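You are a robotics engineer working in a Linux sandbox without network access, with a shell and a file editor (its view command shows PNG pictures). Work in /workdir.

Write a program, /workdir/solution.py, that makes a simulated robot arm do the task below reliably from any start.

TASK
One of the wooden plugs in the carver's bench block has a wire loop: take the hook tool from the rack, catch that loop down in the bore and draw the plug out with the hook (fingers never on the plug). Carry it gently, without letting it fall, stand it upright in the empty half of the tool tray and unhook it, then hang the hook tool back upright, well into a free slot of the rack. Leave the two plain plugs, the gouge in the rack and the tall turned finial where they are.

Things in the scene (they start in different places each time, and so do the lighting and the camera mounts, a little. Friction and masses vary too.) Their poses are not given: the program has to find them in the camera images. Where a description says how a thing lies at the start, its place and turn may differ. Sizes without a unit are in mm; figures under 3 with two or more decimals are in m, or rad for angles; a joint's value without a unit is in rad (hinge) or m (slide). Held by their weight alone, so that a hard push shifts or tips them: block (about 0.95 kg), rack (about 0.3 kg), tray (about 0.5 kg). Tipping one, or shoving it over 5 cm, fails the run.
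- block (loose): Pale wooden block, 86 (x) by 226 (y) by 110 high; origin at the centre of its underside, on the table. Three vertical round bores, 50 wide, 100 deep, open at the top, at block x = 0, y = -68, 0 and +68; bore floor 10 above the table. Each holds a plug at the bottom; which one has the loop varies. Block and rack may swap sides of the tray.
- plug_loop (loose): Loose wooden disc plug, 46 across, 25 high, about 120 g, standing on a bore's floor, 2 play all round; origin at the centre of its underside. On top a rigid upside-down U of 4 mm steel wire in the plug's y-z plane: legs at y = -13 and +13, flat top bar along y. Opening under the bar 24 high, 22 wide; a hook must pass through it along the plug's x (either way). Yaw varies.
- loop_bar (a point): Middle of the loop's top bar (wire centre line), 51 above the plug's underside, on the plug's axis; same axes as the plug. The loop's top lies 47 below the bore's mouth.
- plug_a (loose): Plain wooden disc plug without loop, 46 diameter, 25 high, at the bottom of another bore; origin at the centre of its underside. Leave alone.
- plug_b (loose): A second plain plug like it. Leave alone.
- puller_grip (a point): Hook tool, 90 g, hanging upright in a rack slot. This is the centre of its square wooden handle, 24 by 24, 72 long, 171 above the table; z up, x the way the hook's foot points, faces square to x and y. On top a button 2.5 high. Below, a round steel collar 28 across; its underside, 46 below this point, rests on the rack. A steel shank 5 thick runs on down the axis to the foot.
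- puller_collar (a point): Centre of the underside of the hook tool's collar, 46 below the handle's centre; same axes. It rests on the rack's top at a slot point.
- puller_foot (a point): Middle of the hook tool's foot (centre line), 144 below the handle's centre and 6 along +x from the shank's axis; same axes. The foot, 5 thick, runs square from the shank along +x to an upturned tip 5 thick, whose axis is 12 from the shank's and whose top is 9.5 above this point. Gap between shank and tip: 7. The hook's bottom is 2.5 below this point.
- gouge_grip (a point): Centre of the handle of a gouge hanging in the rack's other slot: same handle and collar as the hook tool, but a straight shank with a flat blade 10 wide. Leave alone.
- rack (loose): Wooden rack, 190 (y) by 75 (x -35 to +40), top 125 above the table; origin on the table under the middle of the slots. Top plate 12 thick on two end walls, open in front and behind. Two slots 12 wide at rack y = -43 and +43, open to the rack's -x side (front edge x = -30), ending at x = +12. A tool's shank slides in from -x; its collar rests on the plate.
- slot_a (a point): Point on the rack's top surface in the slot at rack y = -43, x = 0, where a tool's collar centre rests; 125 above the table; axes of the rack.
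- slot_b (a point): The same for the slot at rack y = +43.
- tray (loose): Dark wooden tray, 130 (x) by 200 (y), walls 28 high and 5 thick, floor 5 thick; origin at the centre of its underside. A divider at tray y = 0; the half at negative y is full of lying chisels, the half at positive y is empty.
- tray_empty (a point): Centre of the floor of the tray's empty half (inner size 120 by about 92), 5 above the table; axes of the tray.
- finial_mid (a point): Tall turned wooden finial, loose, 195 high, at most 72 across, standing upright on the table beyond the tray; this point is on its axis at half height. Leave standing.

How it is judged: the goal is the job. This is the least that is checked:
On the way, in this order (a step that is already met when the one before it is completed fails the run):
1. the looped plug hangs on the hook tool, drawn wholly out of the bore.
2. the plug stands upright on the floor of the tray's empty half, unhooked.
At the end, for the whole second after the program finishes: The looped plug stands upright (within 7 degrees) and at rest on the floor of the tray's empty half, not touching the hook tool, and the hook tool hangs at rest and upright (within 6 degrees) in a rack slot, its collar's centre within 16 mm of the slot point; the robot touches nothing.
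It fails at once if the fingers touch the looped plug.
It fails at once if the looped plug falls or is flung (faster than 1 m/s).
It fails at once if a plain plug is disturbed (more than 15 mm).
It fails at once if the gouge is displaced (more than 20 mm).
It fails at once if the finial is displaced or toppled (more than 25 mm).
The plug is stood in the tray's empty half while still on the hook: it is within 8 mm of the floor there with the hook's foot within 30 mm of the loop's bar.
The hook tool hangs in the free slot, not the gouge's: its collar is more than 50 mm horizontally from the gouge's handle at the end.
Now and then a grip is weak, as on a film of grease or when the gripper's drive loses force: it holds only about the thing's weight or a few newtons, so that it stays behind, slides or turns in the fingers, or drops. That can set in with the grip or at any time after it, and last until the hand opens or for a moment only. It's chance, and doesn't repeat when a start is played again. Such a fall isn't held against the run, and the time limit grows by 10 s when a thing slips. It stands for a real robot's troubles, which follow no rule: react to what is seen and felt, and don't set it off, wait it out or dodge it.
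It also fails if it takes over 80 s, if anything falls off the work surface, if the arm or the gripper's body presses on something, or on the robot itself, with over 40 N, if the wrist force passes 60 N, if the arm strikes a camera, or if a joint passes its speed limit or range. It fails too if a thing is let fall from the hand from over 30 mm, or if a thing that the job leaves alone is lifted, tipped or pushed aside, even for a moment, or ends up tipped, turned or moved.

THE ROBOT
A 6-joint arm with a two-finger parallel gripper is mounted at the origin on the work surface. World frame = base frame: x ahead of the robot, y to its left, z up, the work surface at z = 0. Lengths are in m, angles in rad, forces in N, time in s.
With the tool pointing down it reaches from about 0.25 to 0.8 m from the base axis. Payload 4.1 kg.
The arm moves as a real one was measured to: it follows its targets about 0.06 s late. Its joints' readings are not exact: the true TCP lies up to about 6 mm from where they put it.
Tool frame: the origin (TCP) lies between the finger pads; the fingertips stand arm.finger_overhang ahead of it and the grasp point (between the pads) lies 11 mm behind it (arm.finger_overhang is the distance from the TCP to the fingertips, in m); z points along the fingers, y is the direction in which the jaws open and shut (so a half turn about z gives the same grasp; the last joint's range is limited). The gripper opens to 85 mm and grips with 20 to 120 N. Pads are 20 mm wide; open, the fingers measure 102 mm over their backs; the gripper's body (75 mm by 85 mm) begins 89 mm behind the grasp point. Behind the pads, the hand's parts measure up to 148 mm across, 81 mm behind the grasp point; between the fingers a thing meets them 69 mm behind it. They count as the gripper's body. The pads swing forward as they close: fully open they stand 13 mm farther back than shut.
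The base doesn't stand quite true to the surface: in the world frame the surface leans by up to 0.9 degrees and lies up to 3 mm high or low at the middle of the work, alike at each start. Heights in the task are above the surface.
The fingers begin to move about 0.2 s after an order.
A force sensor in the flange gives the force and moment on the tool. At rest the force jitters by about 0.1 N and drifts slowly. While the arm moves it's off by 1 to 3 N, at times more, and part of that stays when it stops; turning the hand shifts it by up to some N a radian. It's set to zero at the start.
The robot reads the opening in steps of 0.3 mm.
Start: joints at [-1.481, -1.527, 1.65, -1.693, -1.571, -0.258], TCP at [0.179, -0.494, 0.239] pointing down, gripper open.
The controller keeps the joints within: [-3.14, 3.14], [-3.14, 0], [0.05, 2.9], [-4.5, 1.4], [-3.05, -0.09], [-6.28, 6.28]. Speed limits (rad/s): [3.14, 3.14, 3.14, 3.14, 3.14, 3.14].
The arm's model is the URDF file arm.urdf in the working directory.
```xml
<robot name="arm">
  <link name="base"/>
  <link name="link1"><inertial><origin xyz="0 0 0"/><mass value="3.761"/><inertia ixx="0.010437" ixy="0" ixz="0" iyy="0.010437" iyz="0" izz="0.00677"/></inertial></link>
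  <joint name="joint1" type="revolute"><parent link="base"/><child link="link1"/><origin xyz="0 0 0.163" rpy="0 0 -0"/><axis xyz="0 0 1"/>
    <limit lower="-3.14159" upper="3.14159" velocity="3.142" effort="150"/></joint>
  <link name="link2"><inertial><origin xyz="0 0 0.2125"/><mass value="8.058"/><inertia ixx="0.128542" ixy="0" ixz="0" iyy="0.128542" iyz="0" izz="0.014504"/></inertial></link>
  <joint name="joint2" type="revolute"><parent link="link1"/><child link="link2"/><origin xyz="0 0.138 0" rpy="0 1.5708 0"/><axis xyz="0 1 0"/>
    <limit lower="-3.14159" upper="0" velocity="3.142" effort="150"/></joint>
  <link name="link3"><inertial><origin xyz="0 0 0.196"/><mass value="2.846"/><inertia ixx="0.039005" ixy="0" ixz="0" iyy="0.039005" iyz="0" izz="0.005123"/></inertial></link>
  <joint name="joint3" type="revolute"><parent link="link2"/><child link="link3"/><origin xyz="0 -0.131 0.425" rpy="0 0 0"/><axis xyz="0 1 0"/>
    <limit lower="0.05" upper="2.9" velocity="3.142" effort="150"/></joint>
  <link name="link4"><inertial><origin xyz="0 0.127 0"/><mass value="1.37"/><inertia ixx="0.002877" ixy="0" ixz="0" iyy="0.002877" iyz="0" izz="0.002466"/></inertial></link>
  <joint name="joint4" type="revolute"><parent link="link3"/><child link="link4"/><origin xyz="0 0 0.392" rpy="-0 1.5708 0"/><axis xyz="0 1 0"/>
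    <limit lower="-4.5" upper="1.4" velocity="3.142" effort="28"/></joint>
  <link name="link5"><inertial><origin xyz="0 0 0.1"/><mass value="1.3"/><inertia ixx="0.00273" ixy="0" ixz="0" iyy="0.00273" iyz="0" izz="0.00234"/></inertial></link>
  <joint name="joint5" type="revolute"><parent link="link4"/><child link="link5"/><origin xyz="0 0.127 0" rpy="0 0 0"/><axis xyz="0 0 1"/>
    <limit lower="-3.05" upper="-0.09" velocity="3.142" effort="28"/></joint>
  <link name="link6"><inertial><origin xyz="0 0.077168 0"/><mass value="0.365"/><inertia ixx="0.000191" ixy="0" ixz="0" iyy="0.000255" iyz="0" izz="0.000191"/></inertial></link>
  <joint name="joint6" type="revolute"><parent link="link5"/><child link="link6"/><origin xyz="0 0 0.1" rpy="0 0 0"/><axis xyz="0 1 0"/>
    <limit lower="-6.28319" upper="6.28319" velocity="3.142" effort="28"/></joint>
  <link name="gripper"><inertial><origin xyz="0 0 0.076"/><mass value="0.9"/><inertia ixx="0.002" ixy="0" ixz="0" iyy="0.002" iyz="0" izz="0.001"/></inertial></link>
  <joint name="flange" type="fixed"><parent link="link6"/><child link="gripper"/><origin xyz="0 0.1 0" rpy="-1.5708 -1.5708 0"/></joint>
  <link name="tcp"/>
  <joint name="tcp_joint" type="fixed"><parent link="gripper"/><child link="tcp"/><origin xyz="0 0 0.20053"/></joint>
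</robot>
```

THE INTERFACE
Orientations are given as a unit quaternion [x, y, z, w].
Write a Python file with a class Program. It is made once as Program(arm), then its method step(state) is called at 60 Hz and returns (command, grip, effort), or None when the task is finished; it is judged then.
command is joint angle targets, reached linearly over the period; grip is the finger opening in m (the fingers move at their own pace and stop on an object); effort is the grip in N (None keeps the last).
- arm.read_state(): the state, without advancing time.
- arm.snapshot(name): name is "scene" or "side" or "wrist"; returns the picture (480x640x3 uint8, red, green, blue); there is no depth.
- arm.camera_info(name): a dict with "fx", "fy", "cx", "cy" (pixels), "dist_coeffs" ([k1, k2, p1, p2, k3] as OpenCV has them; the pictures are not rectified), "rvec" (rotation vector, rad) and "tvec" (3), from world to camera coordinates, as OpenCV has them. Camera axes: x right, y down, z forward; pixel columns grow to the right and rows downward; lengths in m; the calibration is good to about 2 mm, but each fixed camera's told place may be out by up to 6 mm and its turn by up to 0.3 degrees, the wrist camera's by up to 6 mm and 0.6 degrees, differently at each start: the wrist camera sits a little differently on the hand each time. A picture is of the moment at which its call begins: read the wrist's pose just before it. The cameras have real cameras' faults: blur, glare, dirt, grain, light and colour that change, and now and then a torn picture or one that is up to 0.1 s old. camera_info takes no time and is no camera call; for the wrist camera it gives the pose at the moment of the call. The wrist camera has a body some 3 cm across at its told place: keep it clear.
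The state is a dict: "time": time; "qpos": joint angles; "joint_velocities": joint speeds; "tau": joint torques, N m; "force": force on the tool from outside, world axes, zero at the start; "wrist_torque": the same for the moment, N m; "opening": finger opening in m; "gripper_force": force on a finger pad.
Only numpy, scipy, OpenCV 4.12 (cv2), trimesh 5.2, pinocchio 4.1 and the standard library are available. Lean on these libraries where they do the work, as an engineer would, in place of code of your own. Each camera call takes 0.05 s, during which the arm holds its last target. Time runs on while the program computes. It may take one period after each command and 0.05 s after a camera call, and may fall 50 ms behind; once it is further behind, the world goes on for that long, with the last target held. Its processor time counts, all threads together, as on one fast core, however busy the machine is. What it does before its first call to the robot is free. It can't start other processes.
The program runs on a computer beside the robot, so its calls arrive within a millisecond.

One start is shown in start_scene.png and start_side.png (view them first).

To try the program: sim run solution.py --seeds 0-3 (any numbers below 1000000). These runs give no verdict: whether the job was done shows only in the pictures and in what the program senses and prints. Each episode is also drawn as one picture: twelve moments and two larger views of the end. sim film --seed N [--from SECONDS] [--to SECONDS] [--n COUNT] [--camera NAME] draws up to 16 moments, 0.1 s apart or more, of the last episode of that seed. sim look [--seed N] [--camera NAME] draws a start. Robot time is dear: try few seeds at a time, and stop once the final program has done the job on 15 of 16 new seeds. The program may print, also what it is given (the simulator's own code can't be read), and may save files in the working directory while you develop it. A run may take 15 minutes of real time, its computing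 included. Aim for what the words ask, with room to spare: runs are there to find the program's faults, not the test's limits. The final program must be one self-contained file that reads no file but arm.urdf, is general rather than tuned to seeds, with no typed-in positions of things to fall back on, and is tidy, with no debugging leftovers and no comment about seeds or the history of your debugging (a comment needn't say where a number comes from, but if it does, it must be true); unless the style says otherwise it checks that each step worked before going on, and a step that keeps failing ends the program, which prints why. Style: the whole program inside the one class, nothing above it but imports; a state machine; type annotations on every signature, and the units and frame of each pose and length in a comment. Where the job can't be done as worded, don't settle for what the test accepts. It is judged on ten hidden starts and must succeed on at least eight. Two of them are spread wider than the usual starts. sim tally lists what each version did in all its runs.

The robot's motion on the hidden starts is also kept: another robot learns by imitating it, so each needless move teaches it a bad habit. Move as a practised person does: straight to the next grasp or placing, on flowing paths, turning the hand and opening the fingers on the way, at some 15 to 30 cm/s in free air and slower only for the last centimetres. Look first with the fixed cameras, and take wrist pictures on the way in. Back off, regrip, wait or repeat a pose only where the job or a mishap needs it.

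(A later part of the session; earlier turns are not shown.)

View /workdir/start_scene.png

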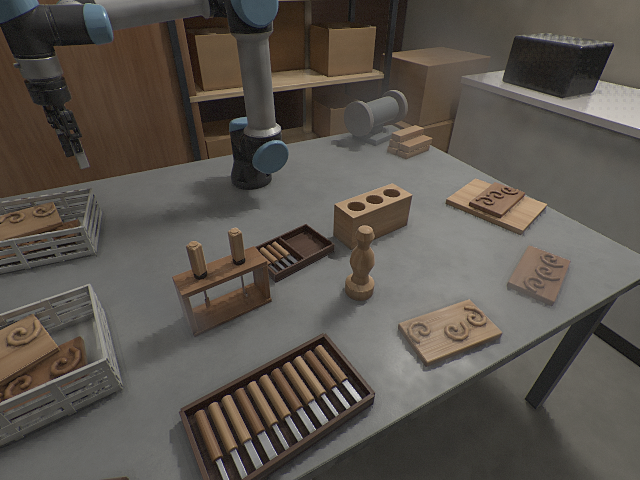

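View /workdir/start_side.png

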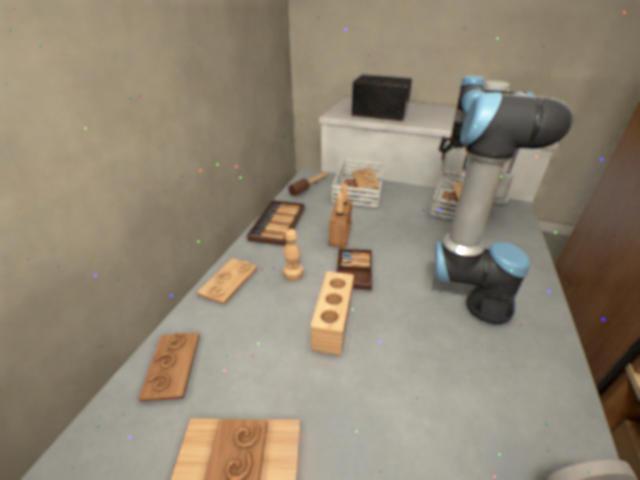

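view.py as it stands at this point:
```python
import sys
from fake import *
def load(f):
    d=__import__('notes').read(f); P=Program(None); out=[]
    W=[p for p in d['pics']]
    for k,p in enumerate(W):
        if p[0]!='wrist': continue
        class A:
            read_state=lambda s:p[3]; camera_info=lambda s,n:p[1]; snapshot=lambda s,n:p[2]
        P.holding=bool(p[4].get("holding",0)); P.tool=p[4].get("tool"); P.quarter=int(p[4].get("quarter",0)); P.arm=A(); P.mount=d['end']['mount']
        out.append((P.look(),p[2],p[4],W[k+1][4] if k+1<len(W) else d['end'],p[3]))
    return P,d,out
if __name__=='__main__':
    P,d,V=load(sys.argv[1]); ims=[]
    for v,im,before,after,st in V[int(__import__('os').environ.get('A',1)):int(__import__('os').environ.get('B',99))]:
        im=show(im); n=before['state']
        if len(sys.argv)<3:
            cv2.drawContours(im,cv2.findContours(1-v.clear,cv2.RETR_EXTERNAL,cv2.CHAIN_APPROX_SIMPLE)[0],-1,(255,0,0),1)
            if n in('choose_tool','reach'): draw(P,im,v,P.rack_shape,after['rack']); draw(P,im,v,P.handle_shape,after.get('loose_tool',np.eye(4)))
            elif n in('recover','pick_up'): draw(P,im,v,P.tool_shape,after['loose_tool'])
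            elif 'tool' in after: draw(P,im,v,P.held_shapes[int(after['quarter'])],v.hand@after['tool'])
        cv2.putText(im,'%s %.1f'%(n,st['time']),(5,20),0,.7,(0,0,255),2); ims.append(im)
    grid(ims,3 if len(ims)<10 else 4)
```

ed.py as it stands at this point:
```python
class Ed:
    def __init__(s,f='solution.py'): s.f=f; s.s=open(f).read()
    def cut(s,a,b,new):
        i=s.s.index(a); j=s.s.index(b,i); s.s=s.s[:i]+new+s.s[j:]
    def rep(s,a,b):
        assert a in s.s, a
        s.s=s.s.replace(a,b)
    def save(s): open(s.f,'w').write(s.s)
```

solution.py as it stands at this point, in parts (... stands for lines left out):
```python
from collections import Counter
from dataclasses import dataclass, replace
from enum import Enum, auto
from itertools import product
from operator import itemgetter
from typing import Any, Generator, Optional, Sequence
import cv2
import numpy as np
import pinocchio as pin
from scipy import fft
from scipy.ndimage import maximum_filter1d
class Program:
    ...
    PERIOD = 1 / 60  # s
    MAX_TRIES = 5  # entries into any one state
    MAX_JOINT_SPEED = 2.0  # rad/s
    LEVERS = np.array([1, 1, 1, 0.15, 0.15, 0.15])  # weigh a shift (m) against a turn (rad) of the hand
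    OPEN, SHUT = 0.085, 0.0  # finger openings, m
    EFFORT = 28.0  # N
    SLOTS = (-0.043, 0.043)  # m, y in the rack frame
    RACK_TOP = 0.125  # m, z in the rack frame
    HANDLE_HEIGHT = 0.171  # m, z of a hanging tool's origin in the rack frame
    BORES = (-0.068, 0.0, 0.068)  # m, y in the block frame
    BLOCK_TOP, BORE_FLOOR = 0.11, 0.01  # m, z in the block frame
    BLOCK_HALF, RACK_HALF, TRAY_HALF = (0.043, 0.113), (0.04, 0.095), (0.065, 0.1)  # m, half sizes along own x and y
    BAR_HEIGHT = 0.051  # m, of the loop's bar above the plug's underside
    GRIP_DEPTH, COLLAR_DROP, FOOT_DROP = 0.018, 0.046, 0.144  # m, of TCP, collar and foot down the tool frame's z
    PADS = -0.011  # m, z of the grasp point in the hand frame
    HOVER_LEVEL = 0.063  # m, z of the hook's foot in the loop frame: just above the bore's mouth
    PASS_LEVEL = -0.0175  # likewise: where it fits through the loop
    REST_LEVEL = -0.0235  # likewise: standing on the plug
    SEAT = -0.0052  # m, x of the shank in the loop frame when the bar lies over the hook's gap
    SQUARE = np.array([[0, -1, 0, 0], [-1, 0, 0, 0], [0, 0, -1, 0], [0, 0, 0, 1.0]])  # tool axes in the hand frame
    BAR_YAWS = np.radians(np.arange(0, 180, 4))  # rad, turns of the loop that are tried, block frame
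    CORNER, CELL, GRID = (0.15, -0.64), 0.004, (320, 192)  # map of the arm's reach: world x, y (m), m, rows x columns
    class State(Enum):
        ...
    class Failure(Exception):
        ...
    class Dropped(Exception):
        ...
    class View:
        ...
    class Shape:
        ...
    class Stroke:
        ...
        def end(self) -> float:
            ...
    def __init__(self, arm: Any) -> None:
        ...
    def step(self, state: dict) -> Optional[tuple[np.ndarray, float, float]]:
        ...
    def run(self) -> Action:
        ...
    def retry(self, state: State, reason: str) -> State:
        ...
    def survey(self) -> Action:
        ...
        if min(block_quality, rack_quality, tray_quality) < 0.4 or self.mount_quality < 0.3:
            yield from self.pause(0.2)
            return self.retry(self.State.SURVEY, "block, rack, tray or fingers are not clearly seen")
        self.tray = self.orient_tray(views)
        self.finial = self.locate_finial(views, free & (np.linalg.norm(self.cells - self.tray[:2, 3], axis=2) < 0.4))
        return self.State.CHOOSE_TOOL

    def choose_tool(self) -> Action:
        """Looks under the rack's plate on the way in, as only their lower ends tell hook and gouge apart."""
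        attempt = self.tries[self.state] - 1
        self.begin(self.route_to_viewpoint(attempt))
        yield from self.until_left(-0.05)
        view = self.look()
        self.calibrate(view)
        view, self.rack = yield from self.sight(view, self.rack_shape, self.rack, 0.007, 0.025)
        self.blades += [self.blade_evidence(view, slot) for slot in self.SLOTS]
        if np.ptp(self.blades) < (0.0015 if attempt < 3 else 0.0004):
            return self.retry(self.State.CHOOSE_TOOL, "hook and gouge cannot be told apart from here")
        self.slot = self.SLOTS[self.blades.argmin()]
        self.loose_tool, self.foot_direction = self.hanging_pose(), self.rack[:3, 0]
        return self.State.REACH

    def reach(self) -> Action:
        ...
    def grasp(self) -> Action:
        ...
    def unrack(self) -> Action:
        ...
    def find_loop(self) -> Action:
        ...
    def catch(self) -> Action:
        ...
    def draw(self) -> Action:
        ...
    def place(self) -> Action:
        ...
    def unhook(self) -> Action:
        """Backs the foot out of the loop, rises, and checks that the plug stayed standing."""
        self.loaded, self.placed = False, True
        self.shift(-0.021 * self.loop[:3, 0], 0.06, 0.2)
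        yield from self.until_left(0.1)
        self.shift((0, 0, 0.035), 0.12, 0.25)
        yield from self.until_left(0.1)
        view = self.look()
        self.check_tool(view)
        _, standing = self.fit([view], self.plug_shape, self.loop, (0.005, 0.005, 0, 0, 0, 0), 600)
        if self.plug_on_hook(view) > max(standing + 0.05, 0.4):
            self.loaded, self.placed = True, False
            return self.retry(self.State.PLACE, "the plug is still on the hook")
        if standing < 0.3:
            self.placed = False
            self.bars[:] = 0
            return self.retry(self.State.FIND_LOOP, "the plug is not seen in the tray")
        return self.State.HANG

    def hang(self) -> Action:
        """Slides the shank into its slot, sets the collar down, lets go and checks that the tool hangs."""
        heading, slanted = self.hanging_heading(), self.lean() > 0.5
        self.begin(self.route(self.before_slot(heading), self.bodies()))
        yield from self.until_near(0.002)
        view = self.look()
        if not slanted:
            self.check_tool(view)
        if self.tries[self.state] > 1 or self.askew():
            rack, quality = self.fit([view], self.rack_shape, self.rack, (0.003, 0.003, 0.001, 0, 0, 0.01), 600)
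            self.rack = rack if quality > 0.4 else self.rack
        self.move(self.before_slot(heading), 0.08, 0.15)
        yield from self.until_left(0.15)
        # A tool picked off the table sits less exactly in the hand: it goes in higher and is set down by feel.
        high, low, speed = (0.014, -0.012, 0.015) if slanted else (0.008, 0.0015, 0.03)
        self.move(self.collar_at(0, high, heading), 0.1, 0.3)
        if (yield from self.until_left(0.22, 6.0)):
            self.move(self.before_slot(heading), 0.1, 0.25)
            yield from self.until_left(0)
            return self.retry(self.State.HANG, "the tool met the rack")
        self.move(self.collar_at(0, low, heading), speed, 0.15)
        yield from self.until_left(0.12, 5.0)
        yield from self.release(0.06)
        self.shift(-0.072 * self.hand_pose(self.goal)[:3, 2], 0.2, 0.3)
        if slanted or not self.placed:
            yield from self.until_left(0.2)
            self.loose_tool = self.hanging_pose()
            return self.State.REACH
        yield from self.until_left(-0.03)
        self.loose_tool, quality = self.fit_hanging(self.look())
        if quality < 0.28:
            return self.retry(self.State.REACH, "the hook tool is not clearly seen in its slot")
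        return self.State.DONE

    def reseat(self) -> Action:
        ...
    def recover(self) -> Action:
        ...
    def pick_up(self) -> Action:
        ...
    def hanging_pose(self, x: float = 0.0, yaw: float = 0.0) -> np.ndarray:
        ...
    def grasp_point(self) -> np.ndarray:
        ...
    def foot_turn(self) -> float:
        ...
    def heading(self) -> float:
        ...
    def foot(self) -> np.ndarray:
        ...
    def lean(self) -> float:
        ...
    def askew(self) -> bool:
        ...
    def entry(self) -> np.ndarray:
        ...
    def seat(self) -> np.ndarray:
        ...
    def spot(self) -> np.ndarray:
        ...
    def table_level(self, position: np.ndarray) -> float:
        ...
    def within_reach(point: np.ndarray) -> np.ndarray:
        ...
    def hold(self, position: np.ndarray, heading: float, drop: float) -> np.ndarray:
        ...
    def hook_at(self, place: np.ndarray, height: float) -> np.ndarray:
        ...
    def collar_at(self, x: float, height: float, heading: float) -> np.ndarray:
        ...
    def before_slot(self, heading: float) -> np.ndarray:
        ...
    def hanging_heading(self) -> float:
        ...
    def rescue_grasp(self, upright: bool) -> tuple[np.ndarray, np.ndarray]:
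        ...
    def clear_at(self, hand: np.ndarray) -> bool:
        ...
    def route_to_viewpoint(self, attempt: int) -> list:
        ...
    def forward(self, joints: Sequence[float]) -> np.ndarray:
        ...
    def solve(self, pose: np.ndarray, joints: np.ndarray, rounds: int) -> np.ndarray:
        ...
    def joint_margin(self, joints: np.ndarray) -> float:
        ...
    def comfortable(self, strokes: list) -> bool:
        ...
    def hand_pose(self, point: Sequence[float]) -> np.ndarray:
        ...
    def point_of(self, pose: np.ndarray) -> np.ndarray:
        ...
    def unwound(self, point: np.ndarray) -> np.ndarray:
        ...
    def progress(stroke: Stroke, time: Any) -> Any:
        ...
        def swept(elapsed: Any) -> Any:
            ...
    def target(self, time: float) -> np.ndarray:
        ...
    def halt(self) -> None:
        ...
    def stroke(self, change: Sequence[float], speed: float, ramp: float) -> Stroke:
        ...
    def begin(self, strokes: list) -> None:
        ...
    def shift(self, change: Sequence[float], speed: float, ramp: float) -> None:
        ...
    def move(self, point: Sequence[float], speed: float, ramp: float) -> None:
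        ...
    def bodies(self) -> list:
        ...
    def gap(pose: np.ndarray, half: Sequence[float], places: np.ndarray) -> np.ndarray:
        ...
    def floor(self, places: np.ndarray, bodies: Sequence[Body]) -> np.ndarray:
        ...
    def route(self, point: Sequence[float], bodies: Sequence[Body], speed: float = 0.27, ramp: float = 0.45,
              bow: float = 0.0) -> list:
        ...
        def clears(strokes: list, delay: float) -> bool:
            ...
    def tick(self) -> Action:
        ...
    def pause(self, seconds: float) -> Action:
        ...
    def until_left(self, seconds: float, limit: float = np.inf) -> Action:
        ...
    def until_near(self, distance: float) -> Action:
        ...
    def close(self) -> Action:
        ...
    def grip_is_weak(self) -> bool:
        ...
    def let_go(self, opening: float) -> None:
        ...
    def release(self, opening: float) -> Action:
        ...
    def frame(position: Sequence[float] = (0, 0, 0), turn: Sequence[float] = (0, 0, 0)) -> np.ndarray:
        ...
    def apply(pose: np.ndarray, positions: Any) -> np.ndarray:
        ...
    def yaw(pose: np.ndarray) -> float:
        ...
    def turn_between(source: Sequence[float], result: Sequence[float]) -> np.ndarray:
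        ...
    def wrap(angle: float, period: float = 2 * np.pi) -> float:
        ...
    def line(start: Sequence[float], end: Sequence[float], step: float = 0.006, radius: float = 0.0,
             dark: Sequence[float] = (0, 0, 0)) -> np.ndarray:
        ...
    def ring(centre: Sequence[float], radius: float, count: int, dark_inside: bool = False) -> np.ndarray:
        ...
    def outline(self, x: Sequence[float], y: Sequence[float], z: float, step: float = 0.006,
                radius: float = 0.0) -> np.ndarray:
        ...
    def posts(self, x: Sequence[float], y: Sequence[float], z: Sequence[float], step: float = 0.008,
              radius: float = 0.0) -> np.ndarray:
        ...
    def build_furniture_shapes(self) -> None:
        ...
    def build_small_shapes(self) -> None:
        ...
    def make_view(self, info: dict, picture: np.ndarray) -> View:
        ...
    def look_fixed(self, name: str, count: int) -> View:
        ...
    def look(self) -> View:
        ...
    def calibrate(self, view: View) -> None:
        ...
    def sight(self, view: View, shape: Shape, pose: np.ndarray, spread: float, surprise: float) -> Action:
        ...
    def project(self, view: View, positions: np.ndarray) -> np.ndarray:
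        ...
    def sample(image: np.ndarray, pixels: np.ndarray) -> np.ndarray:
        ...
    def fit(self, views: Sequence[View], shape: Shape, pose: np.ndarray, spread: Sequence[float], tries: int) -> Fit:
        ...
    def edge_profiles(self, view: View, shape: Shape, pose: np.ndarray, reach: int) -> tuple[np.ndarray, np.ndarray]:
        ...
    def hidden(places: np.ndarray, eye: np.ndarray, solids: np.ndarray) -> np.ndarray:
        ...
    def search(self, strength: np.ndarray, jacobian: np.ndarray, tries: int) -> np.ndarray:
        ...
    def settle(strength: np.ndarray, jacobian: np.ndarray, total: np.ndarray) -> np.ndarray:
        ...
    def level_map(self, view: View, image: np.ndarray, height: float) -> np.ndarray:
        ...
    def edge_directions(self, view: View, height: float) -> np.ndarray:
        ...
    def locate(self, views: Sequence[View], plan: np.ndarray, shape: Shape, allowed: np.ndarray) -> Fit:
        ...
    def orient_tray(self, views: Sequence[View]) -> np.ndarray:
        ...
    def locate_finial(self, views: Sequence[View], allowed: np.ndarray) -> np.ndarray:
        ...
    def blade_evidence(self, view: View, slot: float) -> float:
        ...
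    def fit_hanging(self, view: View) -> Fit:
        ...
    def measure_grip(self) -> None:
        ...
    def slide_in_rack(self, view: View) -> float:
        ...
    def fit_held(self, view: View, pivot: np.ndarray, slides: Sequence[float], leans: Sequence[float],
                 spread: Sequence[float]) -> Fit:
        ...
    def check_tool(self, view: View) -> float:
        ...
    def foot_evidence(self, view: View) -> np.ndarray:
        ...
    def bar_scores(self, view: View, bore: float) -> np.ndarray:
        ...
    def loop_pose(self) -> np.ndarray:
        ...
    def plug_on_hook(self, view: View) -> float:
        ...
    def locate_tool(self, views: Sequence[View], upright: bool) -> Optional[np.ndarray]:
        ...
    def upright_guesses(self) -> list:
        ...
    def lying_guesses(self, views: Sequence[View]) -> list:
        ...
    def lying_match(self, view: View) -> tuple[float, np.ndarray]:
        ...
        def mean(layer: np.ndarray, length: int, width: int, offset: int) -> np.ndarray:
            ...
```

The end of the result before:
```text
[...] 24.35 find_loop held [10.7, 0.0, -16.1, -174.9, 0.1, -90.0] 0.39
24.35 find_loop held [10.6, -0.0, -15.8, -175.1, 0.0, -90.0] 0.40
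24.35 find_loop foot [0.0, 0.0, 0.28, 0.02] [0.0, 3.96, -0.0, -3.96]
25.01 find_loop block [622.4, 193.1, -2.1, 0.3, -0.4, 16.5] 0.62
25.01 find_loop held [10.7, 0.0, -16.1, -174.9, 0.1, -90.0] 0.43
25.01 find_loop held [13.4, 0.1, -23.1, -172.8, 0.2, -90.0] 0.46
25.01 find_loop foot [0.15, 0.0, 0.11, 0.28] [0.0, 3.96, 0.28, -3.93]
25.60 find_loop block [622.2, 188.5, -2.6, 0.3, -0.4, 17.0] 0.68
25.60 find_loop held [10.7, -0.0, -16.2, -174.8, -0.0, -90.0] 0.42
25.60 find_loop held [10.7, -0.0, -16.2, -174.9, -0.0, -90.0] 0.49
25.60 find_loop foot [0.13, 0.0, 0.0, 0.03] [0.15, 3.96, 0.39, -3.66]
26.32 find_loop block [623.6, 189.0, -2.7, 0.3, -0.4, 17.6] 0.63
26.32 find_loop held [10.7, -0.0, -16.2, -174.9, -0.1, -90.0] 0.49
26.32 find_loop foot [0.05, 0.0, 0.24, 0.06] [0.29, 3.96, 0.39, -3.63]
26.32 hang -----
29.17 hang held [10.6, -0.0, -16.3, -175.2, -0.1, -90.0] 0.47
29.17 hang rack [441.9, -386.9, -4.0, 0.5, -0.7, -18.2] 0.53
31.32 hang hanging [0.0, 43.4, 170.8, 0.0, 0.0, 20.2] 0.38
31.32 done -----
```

```bash
cd /workdir && A=8 B=17 python3 view.py wb_9
```

View /workdir/pics/z.png

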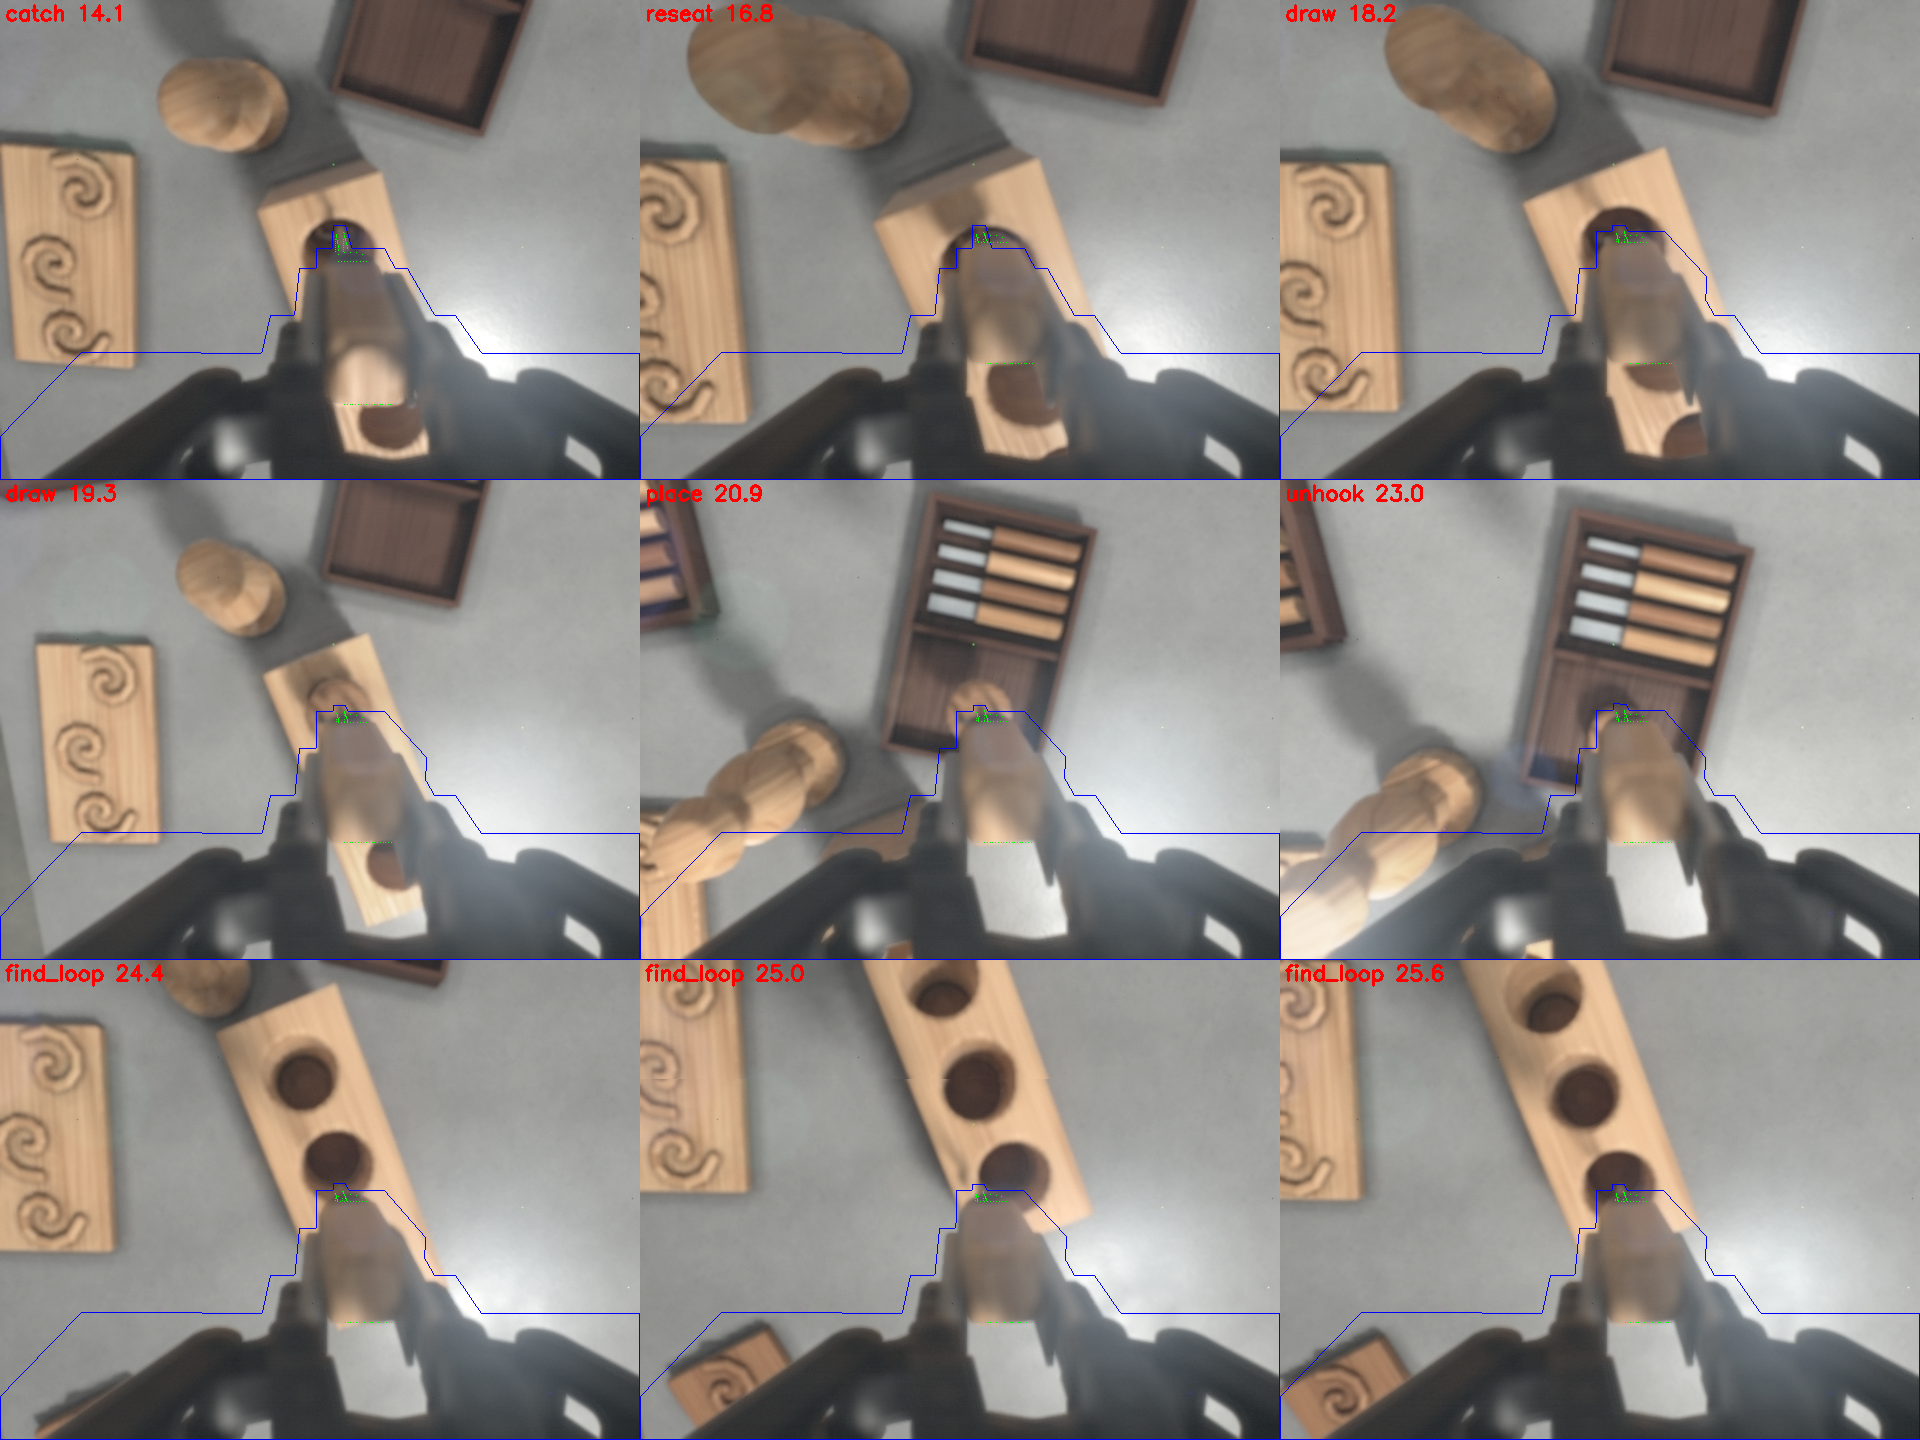

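```bash
cd /workdir && cat > e1.py <<'E'
from ed import Ed
e=Ed()
e.cut('''        self.shift((0, 0, 0.035), 0.12, 0.25)
        yield from self.until_left(0.1)
        view = self.look()''',"    def hang(self)",'''        aside = -0.045 * self.hand_pose(self.goal)[:3, 0] + (0, 0, 0.01)  # for a second look if the tool hides the plug
        for change in ((0, 0, 0.035), aside):
            self.shift(change, 0.12, 0.25)
            yield from self.until_left(0.1)
            view = self.look()
            self.check_tool(view)
            _, standing = self.fit([view], self.plug_shape, self.loop, (0.005, 0.005, 0, 0, 0, 0), 600)
            if self.plug_on_hook(view) > max(standing + 0.05, 0.4):
                self.loaded, self.placed = True, False
                return self.retry(self.State.PLACE, "the plug is still on the hook")
            if standing > 0.3:
                return self.State.HANG
        self.placed = False
        self.bars[:] = 0
        return self.retry(self.State.FIND_LOOP, "the plug is not seen in the tray")

''')
e.save()
E
python3 e1.py
cat > bl.py <<'E'
from view import *
import glob
ims=[]
for f in ['r_0','df_0','r_1','db_1','r_2','de_2','r_3','wa_3','da_5','dg_6','p_7','dd_7','p_8','dc_9','wb_9']:
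    P,d,V=load(f); slot=float(d['end']['slot'])
    for v,im,b,a,st in V:
        if b['state']=='choose_tool':
            P.rack=a['rack']; print(f,'hook %.2f gouge %.2f'%(P.blade_evidence(v,slot)*1e3,P.blade_evidence(v,-slot)*1e3))
            row=[]
            for s in (slot,-slot):
                y,z=np.meshgrid(np.arange(-40,41)*0.0004,np.linspace(0.085,0.015,176))
                row.append(P.sample(v.image,P.project(v,P.apply(P.rack,np.dstack([0*z,s+y,z])))))
            c=np.hstack(row); c=np.ascontiguousarray((np.clip(c/np.percentile(c,99.5),0,1)*255).astype(np.uint8)[:,:,::-1]); c=cv2.resize(c,None,fx=1.5,fy=1.5); c[:,-4:]=0; cv2.putText(c,f,(3,15),0,.5,(0,0,255),1); ims.append(c)
grid(ims,6)
E
python3 bl.py; cat plot.py | head -30; python3 plot.py df_0 wa_3
```

View /workdir/pics/z.png

View /workdir/pics/z2.png

```text
r_0 hook 1.85 gouge 3.62
df_0 hook 1.47 gouge 3.51
r_1 hook -1.20 gouge 3.47
db_1 hook -1.20 gouge 3.08
r_2 hook -0.71 gouge 3.94
de_2 hook -0.69 gouge 3.92
r_3 hook -0.92 gouge 4.07
wa_3 hook -0.92 gouge 4.07
da_5 hook -0.90 gouge 4.05
dg_6 hook -0.76 gouge -0.01
dg_6 hook 0.02 gouge 2.49
p_7 hook -1.93 gouge -0.05
dd_7 hook -1.92 gouge -0.05
p_8 hook -0.51 gouge 1.57
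p_8 hook 0.31 gouge 2.20
dc_9 hook -0.76 gouge 2.80
wb_9 hook -0.76 gouge 2.87
import sys
from dbg import *
def plot(f):
    d=__import__('notes').read(f); L=d['log']; t=np.array([l[0]['time'] for l in L]); F=np.array([l[0]['force'] for l in L]); M=np.array([l[0]['wrist_torque'] for l in L])
    X=np.array([fk(l[0]['qpos'])[:3,3] for l in L]); sp=np.r_[0,np.linalg.norm(np.diff(X,axis=0),axis=1)/np.diff(t)]
    im=np.full((900,1900,3),255,np.uint8); sx=1880/t[-1]
    def ln(y,y0,k,c): cv2.polylines(im,[np.c_[t*sx,y0-y*k].astype(np.int32)],False,c,1)
    for k in range(-5,6): cv2.line(im,(0,200+k*35),(1900,200+k*35),(225,225,225) if k else (150,150,150))
    for k,c in enumerate([(0,0,255),(0,160,0),(255,0,0)]): ln(F[:,k],200,35,c); ln(M[:,k],470,200,c)
    for k in range(4): cv2.line(im,(0,890-k*60),(1900,890-k*60),(225,225,225))
    ln(sp,890,600,(0,0,0)); ln(X[:,2],890,600,(255,0,0)); ln(np.array([l[0]['opening'] for l in L]),680,1200,(0,140,255)); ln(np.array([l[0]['gripper_force'] for l in L]),680,1,(255,0,255))
    for k in range(1,len(L)):
        if L[k][3]!=L[k-1][3]: cv2.line(im,(int(t[k]*sx),0),(int(t[k]*sx),900),(200,200,200)); cv2.putText(im,'%s %.1f'%(L[k][3],t[k]),(int(t[k]*sx),15+(k%2)*15),0,.5,(0,0,0))
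    return im
grid([plot(f) for f in sys.argv[1:]],1,'pics/z2.png')
```

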